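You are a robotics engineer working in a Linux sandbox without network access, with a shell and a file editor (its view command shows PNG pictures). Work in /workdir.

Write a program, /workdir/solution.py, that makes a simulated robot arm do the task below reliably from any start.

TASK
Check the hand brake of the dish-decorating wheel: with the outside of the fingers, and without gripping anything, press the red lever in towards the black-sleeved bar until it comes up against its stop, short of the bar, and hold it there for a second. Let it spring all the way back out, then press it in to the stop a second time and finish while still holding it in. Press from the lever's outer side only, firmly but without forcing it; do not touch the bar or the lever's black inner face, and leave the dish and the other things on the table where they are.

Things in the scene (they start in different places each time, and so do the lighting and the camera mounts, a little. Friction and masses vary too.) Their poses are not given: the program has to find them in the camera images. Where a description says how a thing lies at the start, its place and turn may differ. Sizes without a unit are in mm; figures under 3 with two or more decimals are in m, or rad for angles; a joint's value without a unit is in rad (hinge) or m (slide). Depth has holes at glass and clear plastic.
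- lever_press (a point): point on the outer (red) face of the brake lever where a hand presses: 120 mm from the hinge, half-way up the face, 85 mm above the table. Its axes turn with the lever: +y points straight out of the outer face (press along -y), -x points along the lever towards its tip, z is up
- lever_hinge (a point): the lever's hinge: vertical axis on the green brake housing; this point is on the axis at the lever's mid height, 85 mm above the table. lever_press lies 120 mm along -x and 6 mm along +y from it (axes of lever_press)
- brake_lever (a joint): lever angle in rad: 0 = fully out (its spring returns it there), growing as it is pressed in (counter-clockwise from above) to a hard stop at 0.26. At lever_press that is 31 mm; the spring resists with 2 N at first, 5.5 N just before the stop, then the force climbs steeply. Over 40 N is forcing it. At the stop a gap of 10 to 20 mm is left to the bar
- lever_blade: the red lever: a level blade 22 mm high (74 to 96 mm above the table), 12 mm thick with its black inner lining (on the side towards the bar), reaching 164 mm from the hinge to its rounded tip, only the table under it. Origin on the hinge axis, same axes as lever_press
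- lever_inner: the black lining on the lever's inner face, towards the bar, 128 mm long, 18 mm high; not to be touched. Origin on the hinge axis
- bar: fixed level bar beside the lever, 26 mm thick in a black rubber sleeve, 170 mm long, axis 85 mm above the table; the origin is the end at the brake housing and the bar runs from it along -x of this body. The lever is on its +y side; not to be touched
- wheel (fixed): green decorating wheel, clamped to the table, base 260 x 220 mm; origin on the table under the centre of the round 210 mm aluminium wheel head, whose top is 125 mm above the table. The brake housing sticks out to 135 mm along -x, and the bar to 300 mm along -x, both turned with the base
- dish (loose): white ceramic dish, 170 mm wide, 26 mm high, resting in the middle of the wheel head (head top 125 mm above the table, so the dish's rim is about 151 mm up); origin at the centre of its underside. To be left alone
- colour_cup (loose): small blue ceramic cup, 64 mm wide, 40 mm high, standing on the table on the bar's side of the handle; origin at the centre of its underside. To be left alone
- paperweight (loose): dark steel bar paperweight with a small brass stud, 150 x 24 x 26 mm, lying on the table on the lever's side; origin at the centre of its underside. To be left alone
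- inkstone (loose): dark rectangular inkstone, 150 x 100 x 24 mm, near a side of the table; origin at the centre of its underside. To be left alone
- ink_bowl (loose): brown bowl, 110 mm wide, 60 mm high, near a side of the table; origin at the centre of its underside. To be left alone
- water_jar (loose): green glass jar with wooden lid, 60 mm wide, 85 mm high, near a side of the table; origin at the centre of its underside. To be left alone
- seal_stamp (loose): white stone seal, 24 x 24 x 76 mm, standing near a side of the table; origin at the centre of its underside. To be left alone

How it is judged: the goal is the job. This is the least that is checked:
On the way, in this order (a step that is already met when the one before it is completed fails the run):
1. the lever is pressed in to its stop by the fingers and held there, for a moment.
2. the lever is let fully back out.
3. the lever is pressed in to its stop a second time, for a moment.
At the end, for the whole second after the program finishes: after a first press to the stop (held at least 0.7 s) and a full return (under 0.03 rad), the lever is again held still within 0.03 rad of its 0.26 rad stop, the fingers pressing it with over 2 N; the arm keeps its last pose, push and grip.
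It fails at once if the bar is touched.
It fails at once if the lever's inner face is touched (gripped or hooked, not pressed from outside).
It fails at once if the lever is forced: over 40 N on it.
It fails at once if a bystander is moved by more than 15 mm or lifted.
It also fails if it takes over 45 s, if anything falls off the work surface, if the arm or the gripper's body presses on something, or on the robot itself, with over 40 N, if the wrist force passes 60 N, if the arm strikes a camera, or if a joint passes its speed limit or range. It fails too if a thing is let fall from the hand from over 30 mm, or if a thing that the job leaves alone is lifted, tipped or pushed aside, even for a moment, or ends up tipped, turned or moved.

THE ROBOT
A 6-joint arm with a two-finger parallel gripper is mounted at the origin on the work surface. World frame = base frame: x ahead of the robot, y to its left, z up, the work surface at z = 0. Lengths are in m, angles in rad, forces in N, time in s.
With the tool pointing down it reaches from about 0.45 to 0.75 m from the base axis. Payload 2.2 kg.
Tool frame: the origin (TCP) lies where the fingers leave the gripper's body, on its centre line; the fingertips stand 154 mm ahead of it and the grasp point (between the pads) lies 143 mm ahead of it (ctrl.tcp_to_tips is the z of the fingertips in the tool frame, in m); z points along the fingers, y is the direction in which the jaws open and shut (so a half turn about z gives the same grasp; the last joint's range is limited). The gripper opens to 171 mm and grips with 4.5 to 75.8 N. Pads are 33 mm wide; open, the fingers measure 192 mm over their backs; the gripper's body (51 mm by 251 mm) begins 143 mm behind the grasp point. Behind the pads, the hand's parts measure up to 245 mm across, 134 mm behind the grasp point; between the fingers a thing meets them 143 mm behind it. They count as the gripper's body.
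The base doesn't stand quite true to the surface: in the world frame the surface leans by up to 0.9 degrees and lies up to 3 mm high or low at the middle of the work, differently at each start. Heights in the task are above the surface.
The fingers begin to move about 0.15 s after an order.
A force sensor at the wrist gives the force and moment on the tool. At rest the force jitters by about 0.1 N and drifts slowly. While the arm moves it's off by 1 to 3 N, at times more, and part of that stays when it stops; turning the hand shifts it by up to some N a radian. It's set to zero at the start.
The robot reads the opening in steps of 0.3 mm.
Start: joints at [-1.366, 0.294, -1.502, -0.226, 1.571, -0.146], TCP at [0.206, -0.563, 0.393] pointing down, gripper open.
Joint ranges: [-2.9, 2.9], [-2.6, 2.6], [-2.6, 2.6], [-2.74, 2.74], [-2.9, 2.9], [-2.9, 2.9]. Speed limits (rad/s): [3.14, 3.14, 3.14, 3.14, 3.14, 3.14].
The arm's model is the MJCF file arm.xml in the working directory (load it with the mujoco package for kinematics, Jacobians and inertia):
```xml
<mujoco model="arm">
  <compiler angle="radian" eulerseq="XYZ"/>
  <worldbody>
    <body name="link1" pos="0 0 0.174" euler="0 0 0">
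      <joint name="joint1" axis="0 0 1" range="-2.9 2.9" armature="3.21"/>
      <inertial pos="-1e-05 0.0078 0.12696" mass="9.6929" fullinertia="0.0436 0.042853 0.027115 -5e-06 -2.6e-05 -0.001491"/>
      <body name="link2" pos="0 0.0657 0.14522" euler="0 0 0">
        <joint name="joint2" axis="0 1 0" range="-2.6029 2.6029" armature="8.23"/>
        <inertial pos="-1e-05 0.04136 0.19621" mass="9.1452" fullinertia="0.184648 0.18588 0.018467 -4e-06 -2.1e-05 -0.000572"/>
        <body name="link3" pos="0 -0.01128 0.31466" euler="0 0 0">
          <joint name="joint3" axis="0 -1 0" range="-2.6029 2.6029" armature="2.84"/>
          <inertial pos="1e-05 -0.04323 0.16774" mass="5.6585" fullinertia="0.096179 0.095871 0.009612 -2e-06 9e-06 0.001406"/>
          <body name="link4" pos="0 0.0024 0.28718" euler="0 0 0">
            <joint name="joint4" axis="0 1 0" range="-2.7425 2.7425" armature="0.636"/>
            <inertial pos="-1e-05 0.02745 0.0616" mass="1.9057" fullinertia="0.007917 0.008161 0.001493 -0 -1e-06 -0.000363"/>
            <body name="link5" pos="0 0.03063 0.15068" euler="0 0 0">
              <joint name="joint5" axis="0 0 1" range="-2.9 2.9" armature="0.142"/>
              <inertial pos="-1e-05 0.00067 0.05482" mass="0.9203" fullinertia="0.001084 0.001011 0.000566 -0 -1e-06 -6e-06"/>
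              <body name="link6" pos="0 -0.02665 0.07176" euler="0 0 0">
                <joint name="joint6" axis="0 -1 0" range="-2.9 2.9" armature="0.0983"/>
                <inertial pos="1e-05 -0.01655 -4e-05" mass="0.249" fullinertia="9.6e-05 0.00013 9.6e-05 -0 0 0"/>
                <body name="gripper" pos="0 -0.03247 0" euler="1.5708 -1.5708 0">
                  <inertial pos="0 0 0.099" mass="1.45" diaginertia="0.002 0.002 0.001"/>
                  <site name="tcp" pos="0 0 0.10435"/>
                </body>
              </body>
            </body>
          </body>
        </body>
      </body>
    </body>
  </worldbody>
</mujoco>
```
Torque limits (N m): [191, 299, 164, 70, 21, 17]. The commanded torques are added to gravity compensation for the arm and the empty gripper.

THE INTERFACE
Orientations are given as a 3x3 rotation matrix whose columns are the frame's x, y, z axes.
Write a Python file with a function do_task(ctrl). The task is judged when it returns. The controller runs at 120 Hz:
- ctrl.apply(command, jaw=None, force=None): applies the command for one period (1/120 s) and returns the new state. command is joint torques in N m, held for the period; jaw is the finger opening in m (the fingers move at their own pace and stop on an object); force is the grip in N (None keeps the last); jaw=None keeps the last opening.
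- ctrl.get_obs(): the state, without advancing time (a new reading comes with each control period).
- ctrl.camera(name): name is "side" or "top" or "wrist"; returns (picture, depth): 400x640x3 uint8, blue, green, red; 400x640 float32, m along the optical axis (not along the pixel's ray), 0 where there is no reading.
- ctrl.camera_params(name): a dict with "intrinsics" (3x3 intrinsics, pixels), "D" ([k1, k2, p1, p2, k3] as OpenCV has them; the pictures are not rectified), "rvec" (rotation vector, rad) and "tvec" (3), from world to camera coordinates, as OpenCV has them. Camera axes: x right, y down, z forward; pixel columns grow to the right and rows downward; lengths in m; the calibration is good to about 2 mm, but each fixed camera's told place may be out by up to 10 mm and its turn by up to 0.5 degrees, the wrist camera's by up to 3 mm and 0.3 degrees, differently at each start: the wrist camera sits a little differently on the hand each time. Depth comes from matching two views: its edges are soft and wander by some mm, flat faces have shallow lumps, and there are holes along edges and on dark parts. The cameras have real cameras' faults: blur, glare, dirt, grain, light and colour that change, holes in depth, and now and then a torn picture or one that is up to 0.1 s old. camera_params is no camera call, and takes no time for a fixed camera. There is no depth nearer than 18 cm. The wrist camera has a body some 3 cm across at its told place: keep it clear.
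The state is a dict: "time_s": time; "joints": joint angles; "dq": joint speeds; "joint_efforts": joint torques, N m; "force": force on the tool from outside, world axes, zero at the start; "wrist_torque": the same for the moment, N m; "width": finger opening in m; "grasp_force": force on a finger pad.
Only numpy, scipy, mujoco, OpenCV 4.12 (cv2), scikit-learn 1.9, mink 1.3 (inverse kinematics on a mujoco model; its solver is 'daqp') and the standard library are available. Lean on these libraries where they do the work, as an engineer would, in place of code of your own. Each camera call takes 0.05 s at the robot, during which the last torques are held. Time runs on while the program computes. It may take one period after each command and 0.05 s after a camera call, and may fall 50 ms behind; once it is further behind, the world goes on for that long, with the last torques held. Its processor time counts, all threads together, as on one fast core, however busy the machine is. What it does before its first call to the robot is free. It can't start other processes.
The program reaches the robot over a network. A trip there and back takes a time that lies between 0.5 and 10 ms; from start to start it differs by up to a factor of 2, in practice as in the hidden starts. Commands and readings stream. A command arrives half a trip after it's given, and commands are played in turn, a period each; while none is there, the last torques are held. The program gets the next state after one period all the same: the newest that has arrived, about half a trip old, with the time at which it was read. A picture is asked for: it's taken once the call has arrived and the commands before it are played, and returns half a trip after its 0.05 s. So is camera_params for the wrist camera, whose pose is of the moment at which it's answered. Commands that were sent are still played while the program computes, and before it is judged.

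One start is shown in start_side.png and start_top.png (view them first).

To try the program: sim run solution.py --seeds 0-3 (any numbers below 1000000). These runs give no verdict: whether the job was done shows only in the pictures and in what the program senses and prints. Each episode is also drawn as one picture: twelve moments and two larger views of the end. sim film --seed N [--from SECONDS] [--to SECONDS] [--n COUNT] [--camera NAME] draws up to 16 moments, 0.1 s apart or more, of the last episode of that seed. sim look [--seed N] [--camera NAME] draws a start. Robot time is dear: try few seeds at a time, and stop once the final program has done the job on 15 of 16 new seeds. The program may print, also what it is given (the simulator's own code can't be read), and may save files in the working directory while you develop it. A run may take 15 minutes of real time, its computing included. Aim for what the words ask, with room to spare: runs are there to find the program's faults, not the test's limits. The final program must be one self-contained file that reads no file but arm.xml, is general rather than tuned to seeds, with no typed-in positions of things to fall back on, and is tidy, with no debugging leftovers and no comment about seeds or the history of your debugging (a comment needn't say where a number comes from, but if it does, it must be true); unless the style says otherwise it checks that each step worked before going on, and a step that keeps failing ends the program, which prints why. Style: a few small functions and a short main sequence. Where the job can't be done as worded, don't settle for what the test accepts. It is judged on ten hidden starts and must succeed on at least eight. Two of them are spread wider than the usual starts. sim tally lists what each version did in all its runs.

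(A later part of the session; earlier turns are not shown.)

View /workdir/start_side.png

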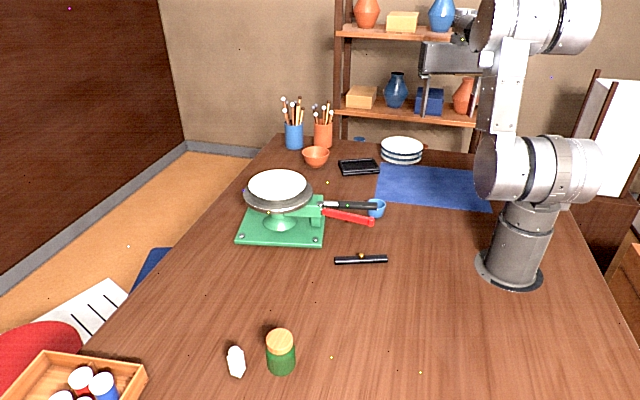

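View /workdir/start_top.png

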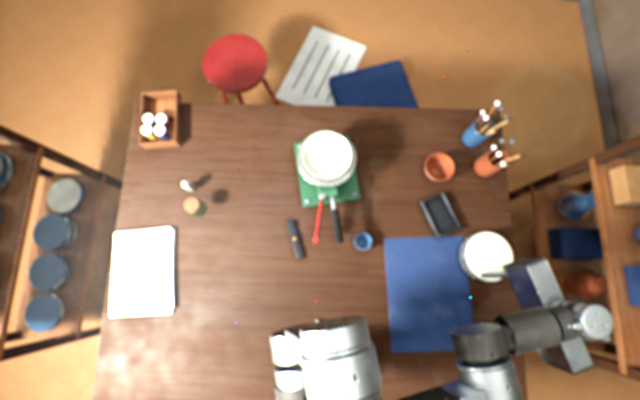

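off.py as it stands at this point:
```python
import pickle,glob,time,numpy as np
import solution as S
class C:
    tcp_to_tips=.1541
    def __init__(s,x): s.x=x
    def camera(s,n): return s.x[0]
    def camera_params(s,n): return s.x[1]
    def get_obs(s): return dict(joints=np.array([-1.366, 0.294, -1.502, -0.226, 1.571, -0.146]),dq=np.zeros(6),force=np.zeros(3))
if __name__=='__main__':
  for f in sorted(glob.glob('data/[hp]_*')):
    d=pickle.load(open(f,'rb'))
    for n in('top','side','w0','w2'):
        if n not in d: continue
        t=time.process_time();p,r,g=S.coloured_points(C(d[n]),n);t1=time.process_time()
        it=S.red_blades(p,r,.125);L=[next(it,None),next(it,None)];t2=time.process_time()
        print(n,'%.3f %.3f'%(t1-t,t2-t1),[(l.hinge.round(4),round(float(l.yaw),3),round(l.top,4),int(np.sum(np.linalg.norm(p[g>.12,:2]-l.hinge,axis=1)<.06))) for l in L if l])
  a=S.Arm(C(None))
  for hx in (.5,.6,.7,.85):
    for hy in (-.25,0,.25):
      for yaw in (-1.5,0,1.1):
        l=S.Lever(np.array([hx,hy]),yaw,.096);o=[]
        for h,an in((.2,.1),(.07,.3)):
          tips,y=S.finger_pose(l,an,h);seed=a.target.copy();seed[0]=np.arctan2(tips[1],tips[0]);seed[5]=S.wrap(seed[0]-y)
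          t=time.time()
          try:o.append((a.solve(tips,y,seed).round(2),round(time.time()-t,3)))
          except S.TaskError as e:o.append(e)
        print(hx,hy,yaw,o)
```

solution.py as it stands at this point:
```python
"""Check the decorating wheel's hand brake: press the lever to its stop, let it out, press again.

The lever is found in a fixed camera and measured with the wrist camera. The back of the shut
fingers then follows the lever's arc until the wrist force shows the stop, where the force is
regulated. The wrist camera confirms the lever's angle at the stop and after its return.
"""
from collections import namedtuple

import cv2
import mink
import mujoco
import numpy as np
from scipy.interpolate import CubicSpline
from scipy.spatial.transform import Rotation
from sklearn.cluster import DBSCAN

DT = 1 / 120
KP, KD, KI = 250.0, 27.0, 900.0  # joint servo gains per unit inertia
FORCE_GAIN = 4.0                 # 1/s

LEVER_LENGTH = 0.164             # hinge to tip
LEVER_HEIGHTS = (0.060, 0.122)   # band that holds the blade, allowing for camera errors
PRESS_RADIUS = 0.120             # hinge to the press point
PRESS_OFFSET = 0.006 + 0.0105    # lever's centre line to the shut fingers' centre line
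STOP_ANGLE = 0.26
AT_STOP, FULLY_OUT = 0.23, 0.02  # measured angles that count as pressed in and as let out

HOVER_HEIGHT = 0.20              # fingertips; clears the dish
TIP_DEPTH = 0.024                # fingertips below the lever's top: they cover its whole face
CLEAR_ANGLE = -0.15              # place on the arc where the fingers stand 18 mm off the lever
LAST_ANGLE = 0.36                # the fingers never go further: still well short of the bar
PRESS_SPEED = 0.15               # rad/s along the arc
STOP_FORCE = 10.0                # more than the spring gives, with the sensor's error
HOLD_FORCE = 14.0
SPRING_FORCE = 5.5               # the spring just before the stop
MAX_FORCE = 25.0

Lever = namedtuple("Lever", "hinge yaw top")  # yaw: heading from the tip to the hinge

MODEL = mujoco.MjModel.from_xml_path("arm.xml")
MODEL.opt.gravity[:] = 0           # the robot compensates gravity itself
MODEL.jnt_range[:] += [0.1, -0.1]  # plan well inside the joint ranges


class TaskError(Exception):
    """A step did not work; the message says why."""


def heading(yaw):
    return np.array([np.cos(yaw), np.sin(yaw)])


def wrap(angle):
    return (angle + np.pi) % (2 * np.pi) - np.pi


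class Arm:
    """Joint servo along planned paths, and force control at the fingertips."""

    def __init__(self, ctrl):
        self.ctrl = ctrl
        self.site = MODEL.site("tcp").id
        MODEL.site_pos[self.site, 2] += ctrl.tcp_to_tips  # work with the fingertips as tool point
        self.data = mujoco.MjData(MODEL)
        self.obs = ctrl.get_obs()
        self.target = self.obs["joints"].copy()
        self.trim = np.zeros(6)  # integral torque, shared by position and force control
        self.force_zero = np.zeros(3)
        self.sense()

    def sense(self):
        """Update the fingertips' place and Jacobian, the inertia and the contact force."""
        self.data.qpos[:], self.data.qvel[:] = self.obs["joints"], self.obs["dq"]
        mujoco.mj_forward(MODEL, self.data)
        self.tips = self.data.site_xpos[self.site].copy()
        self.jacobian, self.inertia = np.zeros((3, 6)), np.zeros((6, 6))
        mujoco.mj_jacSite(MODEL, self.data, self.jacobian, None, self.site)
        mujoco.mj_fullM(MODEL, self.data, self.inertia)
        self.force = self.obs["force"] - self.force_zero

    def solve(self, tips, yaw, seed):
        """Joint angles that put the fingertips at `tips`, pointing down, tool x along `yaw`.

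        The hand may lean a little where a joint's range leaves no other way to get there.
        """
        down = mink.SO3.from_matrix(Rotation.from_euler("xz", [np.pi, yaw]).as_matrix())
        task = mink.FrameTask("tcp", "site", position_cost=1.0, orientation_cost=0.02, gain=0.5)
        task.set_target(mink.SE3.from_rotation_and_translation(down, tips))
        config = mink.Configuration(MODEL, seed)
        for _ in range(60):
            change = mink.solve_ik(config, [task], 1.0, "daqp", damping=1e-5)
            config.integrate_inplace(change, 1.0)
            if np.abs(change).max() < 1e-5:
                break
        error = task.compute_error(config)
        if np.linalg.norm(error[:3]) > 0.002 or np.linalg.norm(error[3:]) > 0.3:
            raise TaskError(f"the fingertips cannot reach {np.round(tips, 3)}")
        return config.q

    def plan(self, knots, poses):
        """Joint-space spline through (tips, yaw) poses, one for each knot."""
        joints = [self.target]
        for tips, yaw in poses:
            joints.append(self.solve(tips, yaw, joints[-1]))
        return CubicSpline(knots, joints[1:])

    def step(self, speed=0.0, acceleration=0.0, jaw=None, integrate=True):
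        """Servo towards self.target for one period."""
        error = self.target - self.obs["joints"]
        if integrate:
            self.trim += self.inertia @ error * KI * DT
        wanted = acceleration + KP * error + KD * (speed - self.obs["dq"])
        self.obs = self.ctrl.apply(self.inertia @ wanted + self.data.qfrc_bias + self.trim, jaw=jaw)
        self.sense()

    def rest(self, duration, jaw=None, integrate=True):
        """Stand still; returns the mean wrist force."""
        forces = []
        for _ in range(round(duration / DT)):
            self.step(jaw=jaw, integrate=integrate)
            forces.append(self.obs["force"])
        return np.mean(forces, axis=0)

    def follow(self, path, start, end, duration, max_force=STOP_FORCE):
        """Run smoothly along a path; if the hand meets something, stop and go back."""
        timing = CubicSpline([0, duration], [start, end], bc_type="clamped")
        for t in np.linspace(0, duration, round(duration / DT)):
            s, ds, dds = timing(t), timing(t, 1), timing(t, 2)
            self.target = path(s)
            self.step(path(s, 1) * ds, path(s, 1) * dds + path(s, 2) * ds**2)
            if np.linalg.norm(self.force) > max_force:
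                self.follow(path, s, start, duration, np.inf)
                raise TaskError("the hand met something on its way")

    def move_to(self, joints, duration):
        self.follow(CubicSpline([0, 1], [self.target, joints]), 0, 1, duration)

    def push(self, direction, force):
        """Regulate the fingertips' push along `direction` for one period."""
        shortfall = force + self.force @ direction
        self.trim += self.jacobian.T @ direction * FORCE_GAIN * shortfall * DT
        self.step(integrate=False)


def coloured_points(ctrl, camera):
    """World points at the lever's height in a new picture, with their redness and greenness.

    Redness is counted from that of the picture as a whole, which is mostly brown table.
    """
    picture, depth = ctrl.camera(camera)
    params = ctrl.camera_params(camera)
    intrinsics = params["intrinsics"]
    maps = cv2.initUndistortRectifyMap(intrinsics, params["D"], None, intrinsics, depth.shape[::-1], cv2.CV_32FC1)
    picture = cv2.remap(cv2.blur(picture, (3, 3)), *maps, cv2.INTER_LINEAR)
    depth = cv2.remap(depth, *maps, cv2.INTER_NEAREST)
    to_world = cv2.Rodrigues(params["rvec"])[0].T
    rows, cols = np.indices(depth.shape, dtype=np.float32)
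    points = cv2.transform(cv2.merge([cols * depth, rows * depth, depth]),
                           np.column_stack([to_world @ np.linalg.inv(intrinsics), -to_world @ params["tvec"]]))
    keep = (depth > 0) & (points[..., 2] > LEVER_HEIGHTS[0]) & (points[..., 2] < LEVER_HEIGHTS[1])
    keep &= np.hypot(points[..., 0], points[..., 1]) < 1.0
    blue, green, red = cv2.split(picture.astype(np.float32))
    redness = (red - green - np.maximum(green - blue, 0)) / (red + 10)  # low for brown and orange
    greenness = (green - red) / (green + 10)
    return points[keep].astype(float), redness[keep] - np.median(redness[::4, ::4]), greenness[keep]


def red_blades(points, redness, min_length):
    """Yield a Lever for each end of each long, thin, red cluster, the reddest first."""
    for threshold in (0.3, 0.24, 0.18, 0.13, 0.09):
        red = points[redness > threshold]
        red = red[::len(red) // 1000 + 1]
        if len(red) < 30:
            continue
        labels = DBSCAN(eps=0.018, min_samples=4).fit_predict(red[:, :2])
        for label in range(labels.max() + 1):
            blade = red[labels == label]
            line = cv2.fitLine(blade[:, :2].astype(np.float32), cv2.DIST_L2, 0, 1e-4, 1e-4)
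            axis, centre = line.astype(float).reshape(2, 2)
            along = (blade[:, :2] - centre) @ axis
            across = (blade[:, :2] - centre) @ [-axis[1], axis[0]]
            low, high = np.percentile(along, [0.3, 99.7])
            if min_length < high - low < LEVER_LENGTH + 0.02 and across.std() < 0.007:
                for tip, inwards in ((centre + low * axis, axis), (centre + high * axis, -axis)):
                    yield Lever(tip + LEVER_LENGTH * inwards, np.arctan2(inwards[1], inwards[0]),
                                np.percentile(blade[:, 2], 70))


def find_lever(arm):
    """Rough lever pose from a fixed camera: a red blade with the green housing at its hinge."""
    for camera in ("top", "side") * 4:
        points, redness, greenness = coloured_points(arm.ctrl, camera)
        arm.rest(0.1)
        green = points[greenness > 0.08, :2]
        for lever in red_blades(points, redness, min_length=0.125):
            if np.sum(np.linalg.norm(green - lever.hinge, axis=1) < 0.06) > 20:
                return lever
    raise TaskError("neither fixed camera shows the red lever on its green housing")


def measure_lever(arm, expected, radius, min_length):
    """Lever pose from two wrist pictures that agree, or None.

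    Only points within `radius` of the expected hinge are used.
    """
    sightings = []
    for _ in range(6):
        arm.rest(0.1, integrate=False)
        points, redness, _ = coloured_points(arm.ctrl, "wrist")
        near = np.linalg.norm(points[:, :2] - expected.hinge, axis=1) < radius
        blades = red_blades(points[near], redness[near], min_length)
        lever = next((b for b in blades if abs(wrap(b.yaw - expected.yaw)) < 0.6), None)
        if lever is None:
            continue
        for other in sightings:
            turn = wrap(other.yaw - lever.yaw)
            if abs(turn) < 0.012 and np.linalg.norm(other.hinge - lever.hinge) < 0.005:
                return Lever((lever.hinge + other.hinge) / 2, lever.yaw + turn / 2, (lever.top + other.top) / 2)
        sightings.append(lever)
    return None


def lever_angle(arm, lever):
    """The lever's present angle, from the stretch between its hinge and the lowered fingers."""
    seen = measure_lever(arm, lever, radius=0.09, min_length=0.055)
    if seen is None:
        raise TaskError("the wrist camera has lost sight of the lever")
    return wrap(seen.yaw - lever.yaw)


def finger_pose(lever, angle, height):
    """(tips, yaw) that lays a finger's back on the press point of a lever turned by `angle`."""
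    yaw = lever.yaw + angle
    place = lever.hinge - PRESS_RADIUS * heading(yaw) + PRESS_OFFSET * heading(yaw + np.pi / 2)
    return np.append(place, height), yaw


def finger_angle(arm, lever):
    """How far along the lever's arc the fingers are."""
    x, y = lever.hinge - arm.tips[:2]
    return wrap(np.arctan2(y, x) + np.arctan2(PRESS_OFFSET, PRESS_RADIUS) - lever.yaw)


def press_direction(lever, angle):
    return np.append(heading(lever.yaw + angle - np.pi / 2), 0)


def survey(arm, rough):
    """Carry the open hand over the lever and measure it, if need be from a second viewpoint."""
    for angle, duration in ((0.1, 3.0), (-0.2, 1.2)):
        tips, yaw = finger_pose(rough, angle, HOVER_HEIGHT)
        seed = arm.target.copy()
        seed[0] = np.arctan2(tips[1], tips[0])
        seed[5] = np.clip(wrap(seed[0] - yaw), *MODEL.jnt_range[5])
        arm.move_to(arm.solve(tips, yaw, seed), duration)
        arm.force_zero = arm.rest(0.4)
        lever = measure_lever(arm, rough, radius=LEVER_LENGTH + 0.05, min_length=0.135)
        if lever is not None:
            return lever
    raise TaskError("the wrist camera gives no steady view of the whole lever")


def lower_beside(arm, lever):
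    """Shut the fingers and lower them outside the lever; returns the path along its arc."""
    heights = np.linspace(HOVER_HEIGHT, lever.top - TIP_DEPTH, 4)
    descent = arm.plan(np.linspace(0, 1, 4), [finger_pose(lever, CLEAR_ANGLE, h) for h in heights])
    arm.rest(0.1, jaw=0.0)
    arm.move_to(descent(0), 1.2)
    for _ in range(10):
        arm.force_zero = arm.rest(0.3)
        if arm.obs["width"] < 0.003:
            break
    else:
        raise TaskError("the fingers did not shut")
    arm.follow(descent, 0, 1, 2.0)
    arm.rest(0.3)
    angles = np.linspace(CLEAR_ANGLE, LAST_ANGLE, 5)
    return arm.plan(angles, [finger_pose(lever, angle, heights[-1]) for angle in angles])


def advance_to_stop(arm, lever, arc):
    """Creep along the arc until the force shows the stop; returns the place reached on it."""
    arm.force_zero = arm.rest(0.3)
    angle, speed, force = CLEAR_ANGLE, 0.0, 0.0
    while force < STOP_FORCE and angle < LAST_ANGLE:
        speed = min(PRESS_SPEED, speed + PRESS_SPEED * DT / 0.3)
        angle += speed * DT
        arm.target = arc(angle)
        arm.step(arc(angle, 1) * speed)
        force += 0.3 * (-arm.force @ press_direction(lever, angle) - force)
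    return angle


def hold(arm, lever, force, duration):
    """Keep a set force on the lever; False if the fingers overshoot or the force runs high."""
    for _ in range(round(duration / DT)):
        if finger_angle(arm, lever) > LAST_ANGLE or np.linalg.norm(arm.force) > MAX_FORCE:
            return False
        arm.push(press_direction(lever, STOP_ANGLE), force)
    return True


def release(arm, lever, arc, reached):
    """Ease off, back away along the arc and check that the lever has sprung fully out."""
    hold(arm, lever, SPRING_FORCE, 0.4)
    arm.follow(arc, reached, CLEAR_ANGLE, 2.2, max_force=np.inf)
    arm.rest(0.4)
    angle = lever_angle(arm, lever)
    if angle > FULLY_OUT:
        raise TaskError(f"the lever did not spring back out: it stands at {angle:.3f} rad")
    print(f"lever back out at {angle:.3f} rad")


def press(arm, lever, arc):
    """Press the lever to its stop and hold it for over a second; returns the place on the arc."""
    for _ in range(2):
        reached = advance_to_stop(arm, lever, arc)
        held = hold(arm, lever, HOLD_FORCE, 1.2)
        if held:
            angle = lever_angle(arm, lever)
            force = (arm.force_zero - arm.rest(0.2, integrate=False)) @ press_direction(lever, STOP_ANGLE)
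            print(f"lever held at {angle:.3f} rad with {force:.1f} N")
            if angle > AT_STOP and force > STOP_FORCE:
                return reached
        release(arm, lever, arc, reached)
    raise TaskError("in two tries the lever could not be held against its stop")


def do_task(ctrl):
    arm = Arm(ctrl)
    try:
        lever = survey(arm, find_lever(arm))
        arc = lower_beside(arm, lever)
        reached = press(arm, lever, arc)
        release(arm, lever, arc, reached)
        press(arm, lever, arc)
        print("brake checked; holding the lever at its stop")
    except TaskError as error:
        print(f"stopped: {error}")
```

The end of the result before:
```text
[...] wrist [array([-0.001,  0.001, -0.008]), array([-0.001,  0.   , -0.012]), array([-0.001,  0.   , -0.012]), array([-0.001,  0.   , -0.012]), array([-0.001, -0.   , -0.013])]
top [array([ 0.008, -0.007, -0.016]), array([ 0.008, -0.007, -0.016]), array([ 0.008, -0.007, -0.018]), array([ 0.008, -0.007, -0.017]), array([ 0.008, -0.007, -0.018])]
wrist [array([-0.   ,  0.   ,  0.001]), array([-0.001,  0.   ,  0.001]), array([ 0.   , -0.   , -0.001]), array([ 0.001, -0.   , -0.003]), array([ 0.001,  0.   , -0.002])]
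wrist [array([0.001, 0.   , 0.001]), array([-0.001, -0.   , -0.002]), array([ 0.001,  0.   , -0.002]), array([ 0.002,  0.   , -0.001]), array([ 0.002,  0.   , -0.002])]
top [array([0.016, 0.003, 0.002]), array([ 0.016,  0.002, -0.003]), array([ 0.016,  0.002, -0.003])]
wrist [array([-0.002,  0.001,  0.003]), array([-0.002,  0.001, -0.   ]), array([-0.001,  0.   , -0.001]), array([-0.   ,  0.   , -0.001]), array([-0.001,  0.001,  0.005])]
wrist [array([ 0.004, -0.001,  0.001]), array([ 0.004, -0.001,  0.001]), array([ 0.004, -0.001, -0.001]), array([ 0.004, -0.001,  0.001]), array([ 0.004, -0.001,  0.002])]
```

```bash
cd /workdir; python3 - <<'E'
import pickle,glob,numpy as np,cv2
import solution as S
from off import C
from sklearn.cluster import DBSCAN
ims=[]
for f in sorted(glob.glob('data/[hp]_*')):
  d=pickle.load(open(f,'rb'));p,r,g=S.coloured_points(C(d['side']),'side');row=[]
  for th in(.3,.18,.09):
    q=p[r>th];im=np.zeros((400,400,3),'u1')
    for a in q: cv2.circle(im,(int((a[0]-.4)*1200),int((.2-a[1])*1200)),1,(0,0,255),-1)
    row.append(im);lab=DBSCAN(eps=.018,min_samples=4).fit_predict(q[:,:2])
    for k in range(lab.max()+1):
      b=q[lab==k][:,:2];c=b.mean(0);V=np.linalg.svd(b-c,full_matrices=False)[2];x=(b-c)@V.T
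      if len(b)>50:print(th,len(q),len(b),c.round(2),np.ptp(x[:,0]).round(3),x[:,1].std().round(4))
  ims.append(np.hstack(row))
cv2.imwrite('m.png',np.vstack(ims))
E
```

View /workdir/m.png

```text
0.3 274 274 [0.48 0.02] 0.156 0.0047
0.18 347 341 [0.48 0.01] 0.162 0.0099
0.09 443 354 [0.49 0.01] 0.168 0.0105
0.3 124 113 [0.62 0.17] 0.15 0.0037
0.18 245 181 [0.62 0.15] 0.154 0.0037
0.09 520 154 [ 0.7  -0.64] 0.072 0.0167
0.09 520 209 [0.63 0.15] 0.159 0.0041
0.3 354 315 [ 0.52 -0.03] 0.151 0.0076
0.18 538 177 [ 0.69 -0.64] 0.089 0.0179
0.18 538 319 [ 0.52 -0.03] 0.151 0.0077
0.09 733 232 [ 0.69 -0.64] 0.089 0.02
0.09 733 325 [ 0.52 -0.03] 0.153 0.0079
0.09 733 87 [-0.04  0.05] 0.079 0.0039
0.09 733 65 [0.61 0.51] 0.04 0.0026
```

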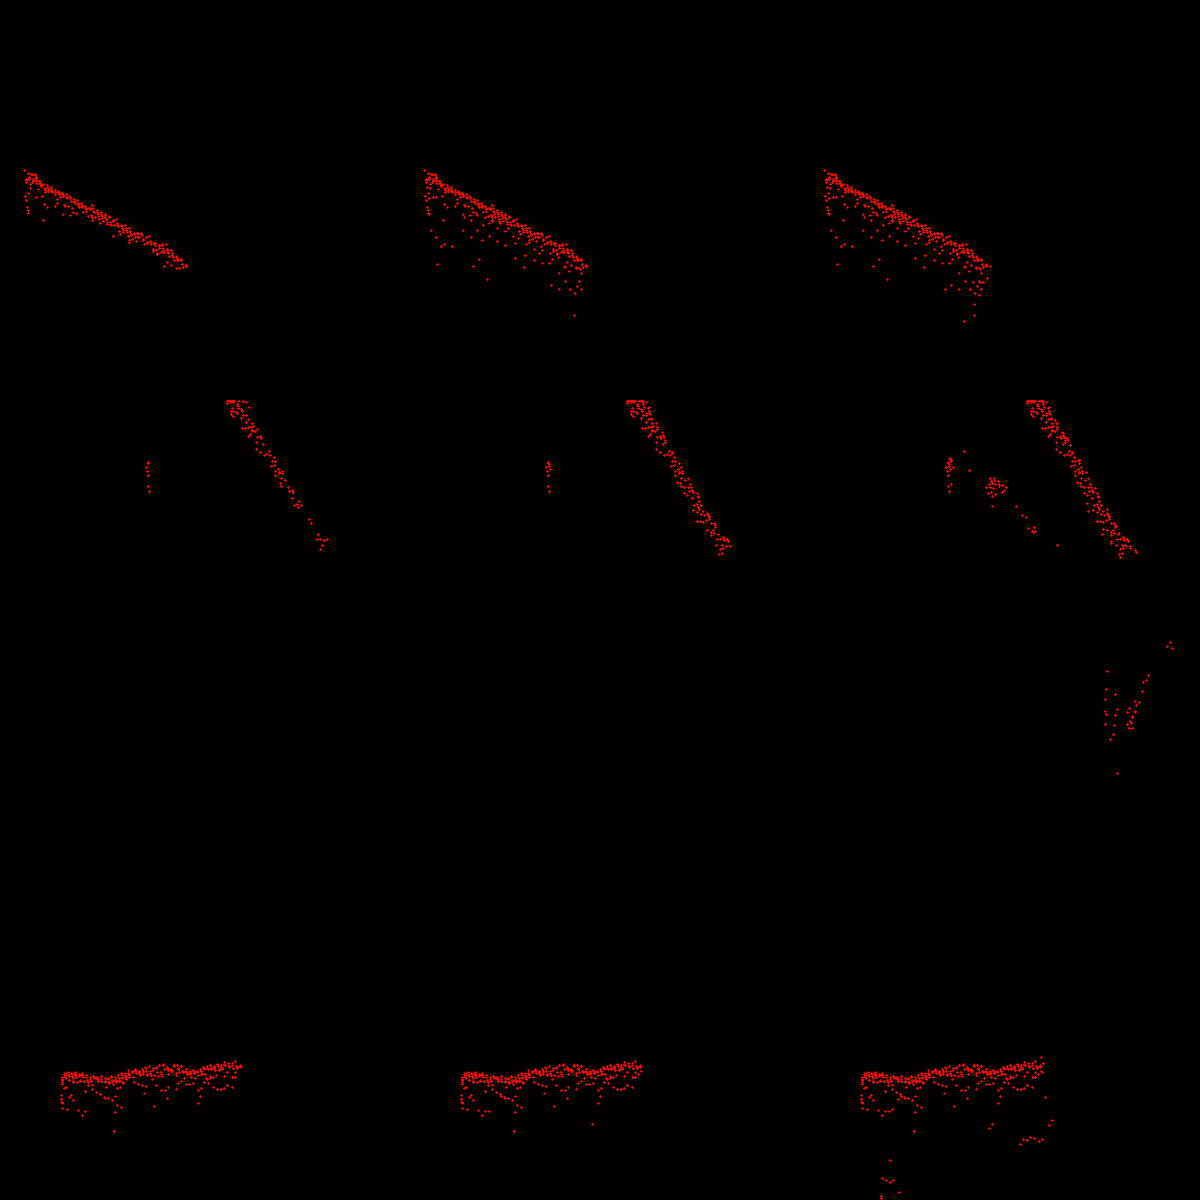

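```bash
cd /workdir; python3 - <<'E'
s=open('solution.py').read()
def rep(a,b):
    global s
    assert s.count(a)==1,a
    s=s.replace(a,b)
rep("across.std() < 0.007","np.median(np.abs(across)) < 0.007")
a=s.index("\nMODEL = mujoco");b=s.index("\n\nclass TaskError")
s=s[:a]+s[b:]
rep('''        self.site = MODEL.site("tcp").id
        MODEL.site_pos[self.site, 2] += ctrl.tcp_to_tips  # work with the fingertips as tool point
''','''        self.model = mujoco.MjModel.from_xml_path("arm.xml")
        self.model.opt.gravity[:] = 0  # the robot compensates gravity itself
        self.model.jnt_range[:] += [0.1, -0.1]  # plan well inside the joint ranges
        self.site = self.model.site("tcp").id
        self.model.site_pos[self.site, 2] += ctrl.tcp_to_tips  # the fingertips are the tool point
''')
rep("*MODEL.jnt_range","*arm.model.jnt_range")
s=s.replace("MODEL","self.model")
open('solution.py','w').write(s)
E
python3 off.py | head -10 | cut -c1-120; sed -n 34,75p solution.py; sim run solution.py --seeds 100-107
```

```text
top 0.024 0.005 [(array([ 0.5656, -0.0422]), -0.52, np.float64(0.094), 180), (array([0.4073, 0.0484]), 2.621, np.float64
side 0.020 0.003 [(array([ 0.5659, -0.0247]), -0.481, np.float64(0.095), 330), (array([0.4111, 0.0561]), 2.66, np.float6
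w0 0.021 0.007 [(array([ 0.561 , -0.0316]), -0.51, np.float64(0.0943), 3281), (array([0.409 , 0.0533]), 2.632, np.float6
w2 0.022 0.009 [(array([ 0.562 , -0.0317]), -0.511, np.float64(0.0941), 2201), (array([0.4093, 0.054 ]), 2.63, np.float6
top 0.022 0.004 [(array([0.6701, 0.0626]), -1.06, np.float64(0.0852), 165), (array([0.5794, 0.2245]), 2.082, np.float64(
side 0.022 0.004 [(array([0.6778, 0.065 ]), -1.023, np.float64(0.0853), 222), (array([0.5846, 0.2176]), 2.119, np.float6
w0 0.022 0.008 [(array([0.6785, 0.0661]), -1.022, np.float64(0.095), 3007), (array([0.5864, 0.2165]), 2.12, np.float64(0
w2 0.023 0.010 [(array([0.6787, 0.0663]), -1.024, np.float64(0.095), 1468), (array([0.5872, 0.2164]), 2.118, np.float64(
top 0.020 0.004 [(array([ 0.6083, -0.0044]), 0.115, np.float64(0.0844), 179), (array([ 0.4263, -0.0254]), -3.027, np.flo
side 0.019 0.005 [(array([ 0.6139, -0.0236]), 0.086, np.float64(0.0859), 283), (array([ 0.4374, -0.0389]), -3.055, np.fl
HOLD_FORCE = 14.0
SPRING_FORCE = 5.5               # the spring just before the stop
MAX_FORCE = 25.0

Lever = namedtuple("Lever", "hinge yaw top")  # yaw: heading from the tip to the hinge


class TaskError(Exception):
    """A step did not work; the message says why."""


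def heading(yaw):
    return np.array([np.cos(yaw), np.sin(yaw)])


def wrap(angle):
    return (angle + np.pi) % (2 * np.pi) - np.pi


class Arm:
    """Joint servo along planned paths, and force control at the fingertips."""

    def __init__(self, ctrl):
        self.ctrl = ctrl
        self.model = mujoco.MjModel.from_xml_path("arm.xml")
        self.model.opt.gravity[:] = 0  # the robot compensates gravity itself
        self.model.jnt_range[:] += [0.1, -0.1]  # plan well inside the joint ranges
        self.site = self.model.site("tcp").id
        self.model.site_pos[self.site, 2] += ctrl.tcp_to_tips  # the fingertips are the tool point
        self.data = mujoco.MjData(self.model)
        self.obs = ctrl.get_obs()
        self.target = self.obs["joints"].copy()
        self.trim = np.zeros(6)  # integral torque, shared by position and force control
        self.force_zero = np.zeros(3)
        self.sense()

    def sense(self):
        """Update the fingertips' place and Jacobian, the inertia and the contact force."""
        self.data.qpos[:], self.data.qvel[:] = self.obs["joints"], self.obs["dq"]
        mujoco.mj_forward(self.model, self.data)
        self.tips = self.data.site_xpos[self.site].copy()
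        self.jacobian, self.inertia = np.zeros((3, 6)), np.zeros((6, 6))
seed 100: ran (22.31 s)
  peaks (forces smoothed over 0.04 s; joint_speed as a share of its limit): {'wrist_N': 19.76, 'joint_speed': 0.25}
  printed:
    lever held at 0.259 rad with 13.6 N
    lever back out at -0.004 rad
    lever held at 0.261 rad with 13.8 N
    brake checked; holding the lever at its stop
seed 101: ran (22.89 s)
  peaks (forces smoothed over 0.04 s; joint_speed as a share of its limit): {'wrist_N': 17.96, 'joint_speed': 0.19}
  printed:
    lever held at 0.263 rad with 14.0 N
    lever back out at -0.004 rad
    lever held at 0.265 rad with 13.9 N
    brake checked; holding the lever at its stop
seed 102: ran (22.84 s)
  peaks (forces smoothed over 0.04 s; joint_speed as a share of its limit): {'wrist_N': 14.42, 'joint_speed': 0.24}
  printed:
    lever held at 0.263 rad with 14.0 N
    lever back out at -0.008 rad
    lever held at 0.260 rad with 14.0 N
    brake checked; holding the lever at its stop
seed 103: ran (22.3 s)
  peaks (forces smoothed over 0.04 s; joint_speed as a share of its limit): {'wrist_N': 18.67, 'joint_speed': 0.16}
  printed:
    lever held at 0.263 rad with 13.4 N
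    lever back out at -0.012 rad
    lever held at 0.263 rad with 14.1 N
    brake checked; holding the lever at its stop
seed 104: ran (22.44 s)
  peaks (forces smoothed over 0.04 s; joint_speed as a share of its limit): {'wrist_N': 18.69, 'joint_speed': 0.25}
  printed:
    lever held at 0.246 rad with 13.7 N
    lever back out at 0.004 rad
    lever held at 0.248 rad with 13.7 N
    brake checked; holding the lever at its stop
seed 105: ran (22.47 s)
  peaks (forces smoothed over 0.04 s; joint_speed as a share of its limit): {'wrist_N': 15.9, 'joint_speed': 0.24}
  printed:
    lever held at 0.273 rad with 13.9 N
    lever back out at -0.014 rad
    lever held at 0.269 rad with 13.9 N
    brake checked; holding the lever at its stop
seed 106: ran (23.07 s)
  peaks (forces smoothed over 0.04 s; joint_speed as a share of its limit): {'wrist_N': 15.81, 'joint_speed': 0.21}
  printed:
    lever held at 0.270 rad with 14.0 N
    lever back out at 0.000 rad
    lever held at 0.268 rad with 14.0 N
    brake checked; holding the lever at its stop
seed 107: ran (22.72 s)
  peaks (forces smoothed over 0.04 s; joint_speed as a share of its limit): {'wrist_N': 15.18, 'joint_speed': 0.18}
  printed:
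    lever held at 0.258 rad with 13.9 N
    lever back out at -0.006 rad
    lever held at 0.260 rad with 14.0 N
    brake checked; holding the lever at its stop
seed 100 drawn, picture: /workdir/pics/film_19_100.png
seed 101 drawn, picture: /workdir/pics/film_19_101.png
seed 102 drawn, picture: /workdir/pics/film_19_102.png
seed 103 drawn, picture: /workdir/pics/film_19_103.png
seed 104 drawn, picture: /workdir/pics/film_19_104.png
seed 105 drawn, picture: /workdir/pics/film_19_105.png
seed 106 drawn, picture: /workdir/pics/film_19_106.png
seed 107 drawn, picture: /workdir/pics/film_19_107.png
8 run
```

```bash
cd /workdir; sim run solution.py --seeds 108-115 | grep -v drawn; sim tally; python3 - <<'E'
import cv2,glob,numpy as np
t=[]
for s in range(100,116):
    im=cv2.imread(glob.glob(f'pics/film_*_{s}.png')[0])
    a=np.vstack([im[:225,:300],im[450:675,900:]])
    t.append(cv2.resize(np.hstack([a,im[675:1125,:600]]),None,fx=.7,fy=.7,interpolation=cv2.INTER_AREA))
for k in (0,1): cv2.imwrite(f'm{k}.png',np.vstack([np.hstack(t[8*k+i:8*k+i+2]) for i in range(0,8,2)]))
E
```

View /workdir/m0.png

View /workdir/m1.png

```text
seed 108: ran (22.74 s)
  peaks (forces smoothed over 0.04 s; joint_speed as a share of its limit): {'wrist_N': 17.65, 'joint_speed': 0.25}
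  printed:
    lever held at 0.262 rad with 13.8 N
    lever back out at -0.007 rad
    lever held at 0.259 rad with 13.9 N
    brake checked; holding the lever at its stop
seed 109: ran (22.41 s)
  peaks (forces smoothed over 0.04 s; joint_speed as a share of its limit): {'wrist_N': 16.45, 'joint_speed': 0.23}
  printed:
    lever held at 0.261 rad with 13.9 N
    lever back out at -0.005 rad
    lever held at 0.262 rad with 14.1 N
    brake checked; holding the lever at its stop
seed 110: ran (22.51 s)
  peaks (forces smoothed over 0.04 s; joint_speed as a share of its limit): {'wrist_N': 15.77, 'joint_speed': 0.18}
  printed:
    lever held at 0.261 rad with 13.9 N
    lever back out at -0.001 rad
    lever held at 0.262 rad with 13.8 N
    brake checked; holding the lever at its stop
seed 111: ran (22.27 s)
  peaks (forces smoothed over 0.04 s; joint_speed as a share of its limit): {'wrist_N': 16.3, 'joint_speed': 0.15}
  printed:
    lever held at 0.265 rad with 13.7 N
    lever back out at -0.002 rad
    lever held at 0.262 rad with 13.7 N
    brake checked; holding the lever at its stop
seed 112: ran (22.29 s)
  peaks (forces smoothed over 0.04 s; joint_speed as a share of its limit): {'wrist_N': 18.76, 'joint_speed': 0.28}
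  printed:
    lever held at 0.263 rad with 13.7 N
    lever back out at -0.001 rad
    lever held at 0.263 rad with 13.7 N
    brake checked; holding the lever at its stop
seed 113: ran (22.5 s)
  peaks (forces smoothed over 0.04 s; joint_speed as a share of its limit): {'wrist_N': 18.05, 'joint_speed': 0.19}
  printed:
    lever held at 0.261 rad with 13.9 N
    lever back out at 0.002 rad
    lever held at 0.261 rad with 13.9 N
    brake checked; holding the lever at its stop
seed 114: ran (22.44 s)
  peaks (forces smoothed over 0.04 s; joint_speed as a share of its limit): {'wrist_N': 15.48, 'joint_speed': 0.15}
  printed:
    lever held at 0.259 rad with 13.8 N
    lever back out at -0.007 rad
    lever held at 0.260 rad with 13.8 N
    brake checked; holding the lever at its stop
seed 115: ran (22.41 s)
  peaks (forces smoothed over 0.04 s; joint_speed as a share of its limit): {'wrist_N': 16.99, 'joint_speed': 0.18}
  printed:
    lever held at 0.283 rad with 13.8 N
    lever back out at -0.005 rad
    lever held at 0.278 rad with 14.0 N
    brake checked; holding the lever at its stop
8 run
version 1, probe.py: 1 runs, on seeds 1; peak wrist force 3 N, highest fall 0 mm, largest shift of a thing to be left alone 0 mm
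version 2, probe.py: 2 runs, on seeds 3-4; peak wrist force 3 N, highest fall 0 mm, largest shift of a thing to be left alone 0 mm
version 3, dev.py: 2 runs, on seeds 3-4; peak wrist force 15 N, highest fall 0 mm, largest shift of a thing to be left alone 0 mm
version 4, dev.py: 6 runs, on seeds 4-9; peak wrist force 19 N, highest fall 0 mm, largest shift of a thing to be left alone 0 mm
version 5, solution.py as it stands: 16 runs, on seeds 100-115; peak wrist force 20 N, highest fall 0 mm, largest shift of a thing to be left alone 0 mm
```

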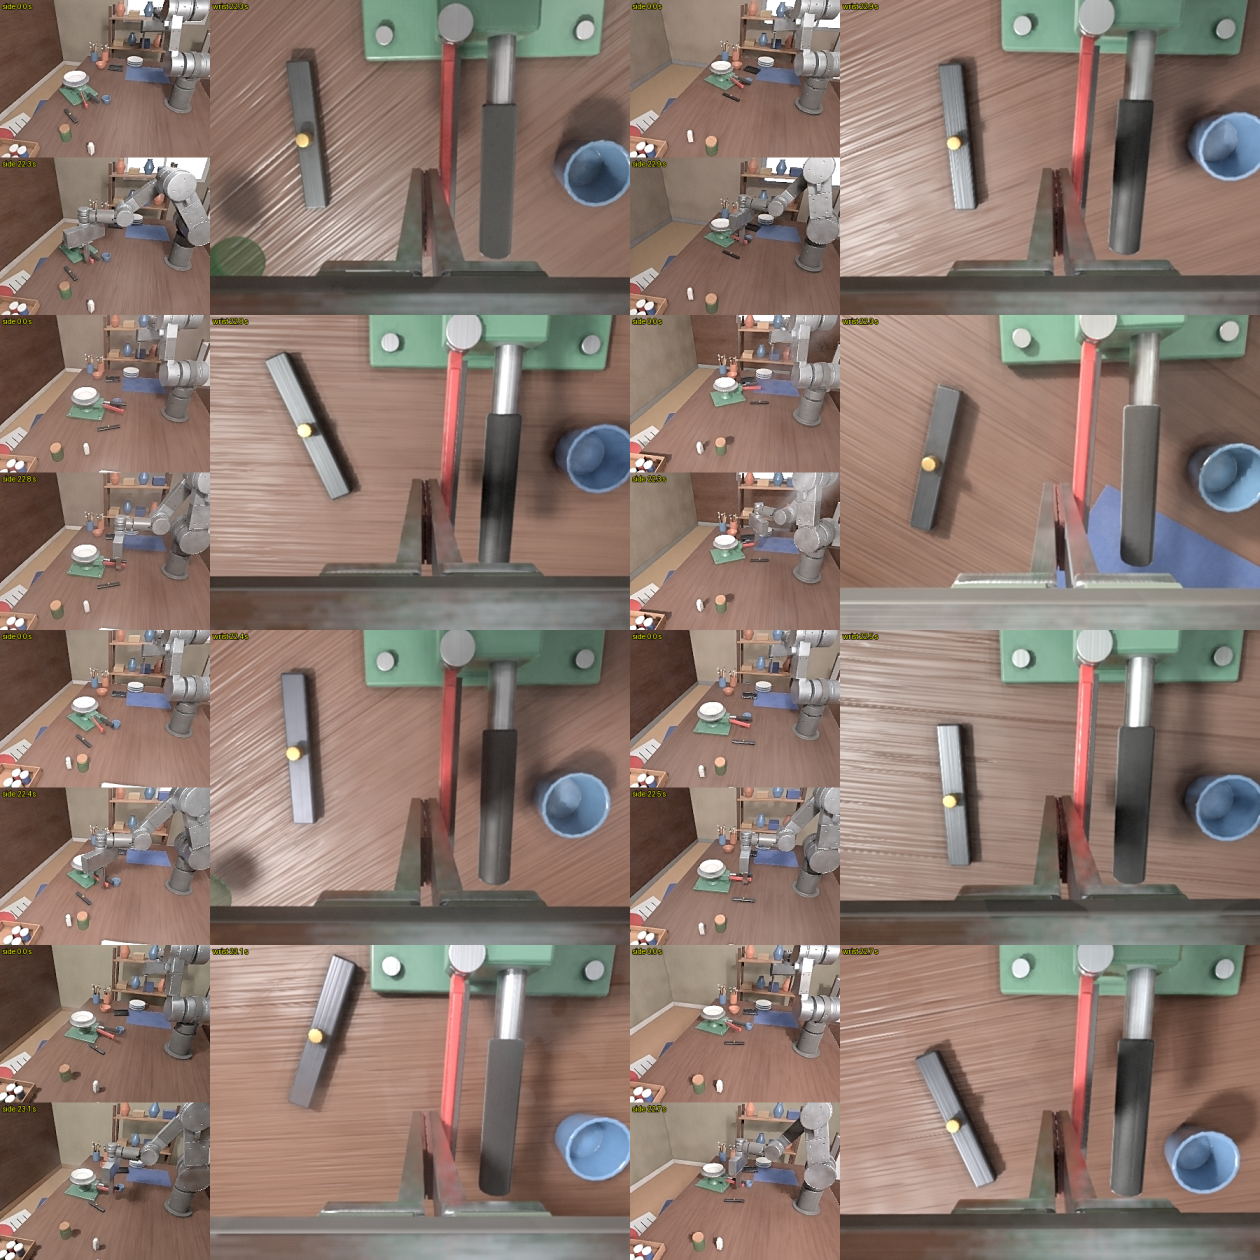

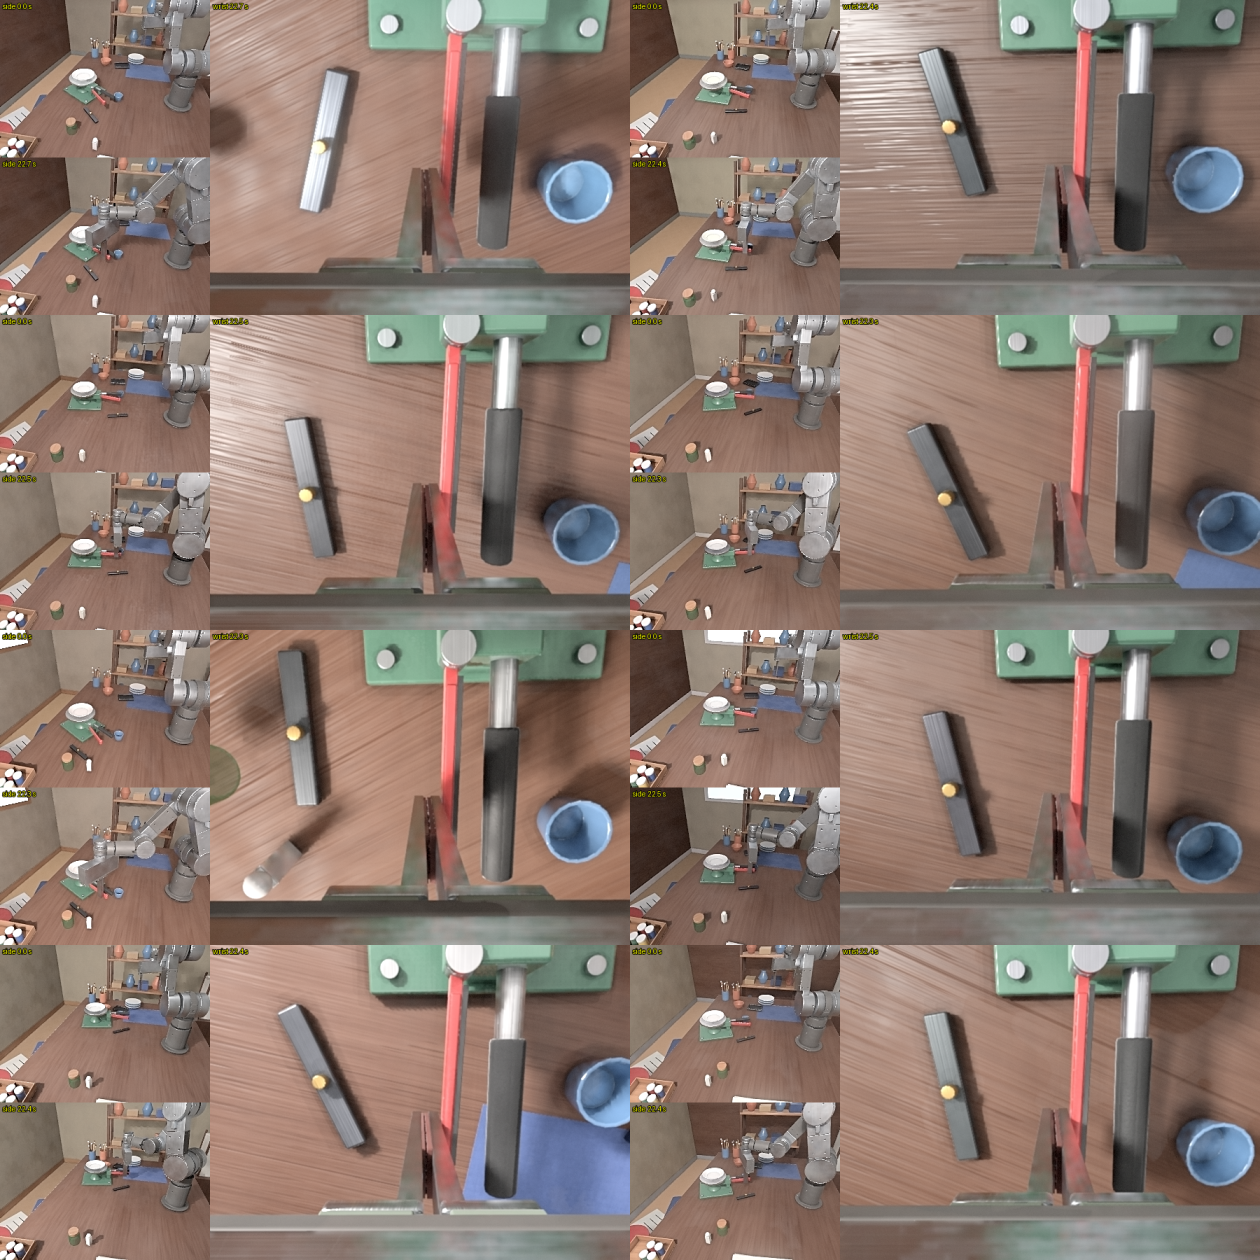

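```bash
cd /workdir; rm -rf a.py b.py c.py d.py off.py dev.py probe.py wrap.txt m.png m0.png m1.png data __pycache__; ls; sed -n '76,400p' solution.py
```

```text
arm.xml
pics
solution.py
start_side.png
start_top.png
        mujoco.mj_jacSite(self.model, self.data, self.jacobian, None, self.site)
        mujoco.mj_fullM(self.model, self.data, self.inertia)
        self.force = self.obs["force"] - self.force_zero

    def solve(self, tips, yaw, seed):
        """Joint angles that put the fingertips at `tips`, pointing down, tool x along `yaw`.

        The hand may lean a little where a joint's range leaves no other way to get there.
        """
        down = mink.SO3.from_matrix(Rotation.from_euler("xz", [np.pi, yaw]).as_matrix())
        task = mink.FrameTask("tcp", "site", position_cost=1.0, orientation_cost=0.02, gain=0.5)
        task.set_target(mink.SE3.from_rotation_and_translation(down, tips))
        config = mink.Configuration(self.model, seed)
        for _ in range(60):
            change = mink.solve_ik(config, [task], 1.0, "daqp", damping=1e-5)
            config.integrate_inplace(change, 1.0)
            if np.abs(change).max() < 1e-5:
                break
        error = task.compute_error(config)
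        if np.linalg.norm(error[:3]) > 0.002 or np.linalg.norm(error[3:]) > 0.3:
            raise TaskError(f"the fingertips cannot reach {np.round(tips, 3)}")
        return config.q

    def plan(self, knots, poses):
        """Joint-space spline through (tips, yaw) poses, one for each knot."""
        joints = [self.target]
        for tips, yaw in poses:
            joints.append(self.solve(tips, yaw, joints[-1]))
        return CubicSpline(knots, joints[1:])

    def step(self, speed=0.0, acceleration=0.0, jaw=None, integrate=True):
        """Servo towards self.target for one period."""
        error = self.target - self.obs["joints"]
        if integrate:
            self.trim += self.inertia @ error * KI * DT
        wanted = acceleration + KP * error + KD * (speed - self.obs["dq"])
        self.obs = self.ctrl.apply(self.inertia @ wanted + self.data.qfrc_bias + self.trim, jaw=jaw)
        self.sense()

    def rest(self, duration, jaw=None, integrate=True):
        """Stand still; returns the mean wrist force."""
        forces = []
        for _ in range(round(duration / DT)):
            self.step(jaw=jaw, integrate=integrate)
            forces.append(self.obs["force"])
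        return np.mean(forces, axis=0)

    def follow(self, path, start, end, duration, max_force=STOP_FORCE):
        """Run smoothly along a path; if the hand meets something, stop and go back."""
        timing = CubicSpline([0, duration], [start, end], bc_type="clamped")
        for t in np.linspace(0, duration, round(duration / DT)):
            s, ds, dds = timing(t), timing(t, 1), timing(t, 2)
            self.target = path(s)
            self.step(path(s, 1) * ds, path(s, 1) * dds + path(s, 2) * ds**2)
            if np.linalg.norm(self.force) > max_force:
                self.follow(path, s, start, duration, np.inf)
                raise TaskError("the hand met something on its way")

    def move_to(self, joints, duration):
        self.follow(CubicSpline([0, 1], [self.target, joints]), 0, 1, duration)

    def push(self, direction, force):
        """Regulate the fingertips' push along `direction` for one period."""
        shortfall = force + self.force @ direction
        self.trim += self.jacobian.T @ direction * FORCE_GAIN * shortfall * DT
        self.step(integrate=False)


def coloured_points(ctrl, camera):
    """World points at the lever's height in a new picture, with their redness and greenness.

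    Redness is counted from that of the picture as a whole, which is mostly brown table.
    """
    picture, depth = ctrl.camera(camera)
    params = ctrl.camera_params(camera)
    intrinsics = params["intrinsics"]
    maps = cv2.initUndistortRectifyMap(intrinsics, params["D"], None, intrinsics, depth.shape[::-1], cv2.CV_32FC1)
    picture = cv2.remap(cv2.blur(picture, (3, 3)), *maps, cv2.INTER_LINEAR)
    depth = cv2.remap(depth, *maps, cv2.INTER_NEAREST)
    to_world = cv2.Rodrigues(params["rvec"])[0].T
    rows, cols = np.indices(depth.shape, dtype=np.float32)
    points = cv2.transform(cv2.merge([cols * depth, rows * depth, depth]),
                           np.column_stack([to_world @ np.linalg.inv(intrinsics), -to_world @ params["tvec"]]))
    keep = (depth > 0) & (points[..., 2] > LEVER_HEIGHTS[0]) & (points[..., 2] < LEVER_HEIGHTS[1])
    keep &= np.hypot(points[..., 0], points[..., 1]) < 1.0
    blue, green, red = cv2.split(picture.astype(np.float32))
    redness = (red - green - np.maximum(green - blue, 0)) / (red + 10)  # low for brown and orange
    greenness = (green - red) / (green + 10)
    return points[keep].astype(float), redness[keep] - np.median(redness[::4, ::4]), greenness[keep]


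def red_blades(points, redness, min_length):
    """Yield a Lever for each end of each long, thin, red cluster, the reddest first."""
    for threshold in (0.3, 0.24, 0.18, 0.13, 0.09):
        red = points[redness > threshold]
        red = red[::len(red) // 1000 + 1]
        if len(red) < 30:
            continue
        labels = DBSCAN(eps=0.018, min_samples=4).fit_predict(red[:, :2])
        for label in range(labels.max() + 1):
            blade = red[labels == label]
            line = cv2.fitLine(blade[:, :2].astype(np.float32), cv2.DIST_L2, 0, 1e-4, 1e-4)
            axis, centre = line.astype(float).reshape(2, 2)
            along = (blade[:, :2] - centre) @ axis
            across = (blade[:, :2] - centre) @ [-axis[1], axis[0]]
            low, high = np.percentile(along, [0.3, 99.7])
            if min_length < high - low < LEVER_LENGTH + 0.02 and np.median(np.abs(across)) < 0.007:
                for tip, inwards in ((centre + low * axis, axis), (centre + high * axis, -axis)):
                    yield Lever(tip + LEVER_LENGTH * inwards, np.arctan2(inwards[1], inwards[0]),
                                np.percentile(blade[:, 2], 70))


def find_lever(arm):
    """Rough lever pose from a fixed camera: a red blade with the green housing at its hinge."""
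    for camera in ("top", "side") * 4:
        points, redness, greenness = coloured_points(arm.ctrl, camera)
        arm.rest(0.1)
        green = points[greenness > 0.08, :2]
        for lever in red_blades(points, redness, min_length=0.125):
            if np.sum(np.linalg.norm(green - lever.hinge, axis=1) < 0.06) > 20:
                return lever
    raise TaskError("neither fixed camera shows the red lever on its green housing")


def measure_lever(arm, expected, radius, min_length):
    """Lever pose from two wrist pictures that agree, or None.

    Only points within `radius` of the expected hinge are used.
    """
    sightings = []
    for _ in range(6):
        arm.rest(0.1, integrate=False)
        points, redness, _ = coloured_points(arm.ctrl, "wrist")
        near = np.linalg.norm(points[:, :2] - expected.hinge, axis=1) < radius
        blades = red_blades(points[near], redness[near], min_length)
        lever = next((b for b in blades if abs(wrap(b.yaw - expected.yaw)) < 0.6), None)
        if lever is None:
            continue
        for other in sightings:
            turn = wrap(other.yaw - lever.yaw)
            if abs(turn) < 0.012 and np.linalg.norm(other.hinge - lever.hinge) < 0.005:
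                return Lever((lever.hinge + other.hinge) / 2, lever.yaw + turn / 2, (lever.top + other.top) / 2)
        sightings.append(lever)
    return None


def lever_angle(arm, lever):
    """The lever's present angle, from the stretch between its hinge and the lowered fingers."""
    seen = measure_lever(arm, lever, radius=0.09, min_length=0.055)
    if seen is None:
        raise TaskError("the wrist camera has lost sight of the lever")
    return wrap(seen.yaw - lever.yaw)


def finger_pose(lever, angle, height):
    """(tips, yaw) that lays a finger's back on the press point of a lever turned by `angle`."""
    yaw = lever.yaw + angle
    place = lever.hinge - PRESS_RADIUS * heading(yaw) + PRESS_OFFSET * heading(yaw + np.pi / 2)
    return np.append(place, height), yaw


def finger_angle(arm, lever):
    """How far along the lever's arc the fingers are."""
    x, y = lever.hinge - arm.tips[:2]
    return wrap(np.arctan2(y, x) + np.arctan2(PRESS_OFFSET, PRESS_RADIUS) - lever.yaw)


def press_direction(lever, angle):
    return np.append(heading(lever.yaw + angle - np.pi / 2), 0)


def survey(arm, rough):
    """Carry the open hand over the lever and measure it, if need be from a second viewpoint."""
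    for angle, duration in ((0.1, 3.0), (-0.2, 1.2)):
        tips, yaw = finger_pose(rough, angle, HOVER_HEIGHT)
        seed = arm.target.copy()
        seed[0] = np.arctan2(tips[1], tips[0])
        seed[5] = np.clip(wrap(seed[0] - yaw), *arm.model.jnt_range[5])
        arm.move_to(arm.solve(tips, yaw, seed), duration)
        arm.force_zero = arm.rest(0.4)
        lever = measure_lever(arm, rough, radius=LEVER_LENGTH + 0.05, min_length=0.135)
        if lever is not None:
            return lever
    raise TaskError("the wrist camera gives no steady view of the whole lever")


def lower_beside(arm, lever):
    """Shut the fingers and lower them outside the lever; returns the path along its arc."""
    heights = np.linspace(HOVER_HEIGHT, lever.top - TIP_DEPTH, 4)
    descent = arm.plan(np.linspace(0, 1, 4), [finger_pose(lever, CLEAR_ANGLE, h) for h in heights])
    arm.rest(0.1, jaw=0.0)
    arm.move_to(descent(0), 1.2)
    for _ in range(10):
        arm.force_zero = arm.rest(0.3)
        if arm.obs["width"] < 0.003:
            break
    else:
        raise TaskError("the fingers did not shut")
    arm.follow(descent, 0, 1, 2.0)
    arm.rest(0.3)
    angles = np.linspace(CLEAR_ANGLE, LAST_ANGLE, 5)
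    return arm.plan(angles, [finger_pose(lever, angle, heights[-1]) for angle in angles])


def advance_to_stop(arm, lever, arc):
    """Creep along the arc until the force shows the stop; returns the place reached on it."""
    arm.force_zero = arm.rest(0.3)
    angle, speed, force = CLEAR_ANGLE, 0.0, 0.0
    while force < STOP_FORCE and angle < LAST_ANGLE:
        speed = min(PRESS_SPEED, speed + PRESS_SPEED * DT / 0.3)
        angle += speed * DT
        arm.target = arc(angle)
        arm.step(arc(angle, 1) * speed)
        force += 0.3 * (-arm.force @ press_direction(lever, angle) - force)
    return angle


def hold(arm, lever, force, duration):
    """Keep a set force on the lever; False if the fingers overshoot or the force runs high."""
    for _ in range(round(duration / DT)):
        if finger_angle(arm, lever) > LAST_ANGLE or np.linalg.norm(arm.force) > MAX_FORCE:
            return False
        arm.push(press_direction(lever, STOP_ANGLE), force)
    return True


def release(arm, lever, arc, reached):
    """Ease off, back away along the arc and check that the lever has sprung fully out."""
    hold(arm, lever, SPRING_FORCE, 0.4)
    arm.follow(arc, reached, CLEAR_ANGLE, 2.2, max_force=np.inf)
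    arm.rest(0.4)
    angle = lever_angle(arm, lever)
    if angle > FULLY_OUT:
        raise TaskError(f"the lever did not spring back out: it stands at {angle:.3f} rad")
    print(f"lever back out at {angle:.3f} rad")


def press(arm, lever, arc):
    """Press the lever to its stop and hold it for over a second; returns the place on the arc."""
    for _ in range(2):
        reached = advance_to_stop(arm, lever, arc)
        held = hold(arm, lever, HOLD_FORCE, 1.2)
        if held:
            angle = lever_angle(arm, lever)
            force = (arm.force_zero - arm.rest(0.2, integrate=False)) @ press_direction(lever, STOP_ANGLE)
            print(f"lever held at {angle:.3f} rad with {force:.1f} N")
            if angle > AT_STOP and force > STOP_FORCE:
                return reached
        release(arm, lever, arc, reached)
    raise TaskError("in two tries the lever could not be held against its stop")


def do_task(ctrl):
    arm = Arm(ctrl)
    try:
        lever = survey(arm, find_lever(arm))
        arc = lower_beside(arm, lever)
        reached = press(arm, lever, arc)
        release(arm, lever, arc, reached)
        press(arm, lever, arc)
        print("brake checked; holding the lever at its stop")
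    except TaskError as error:
        print(f"stopped: {error}")
```

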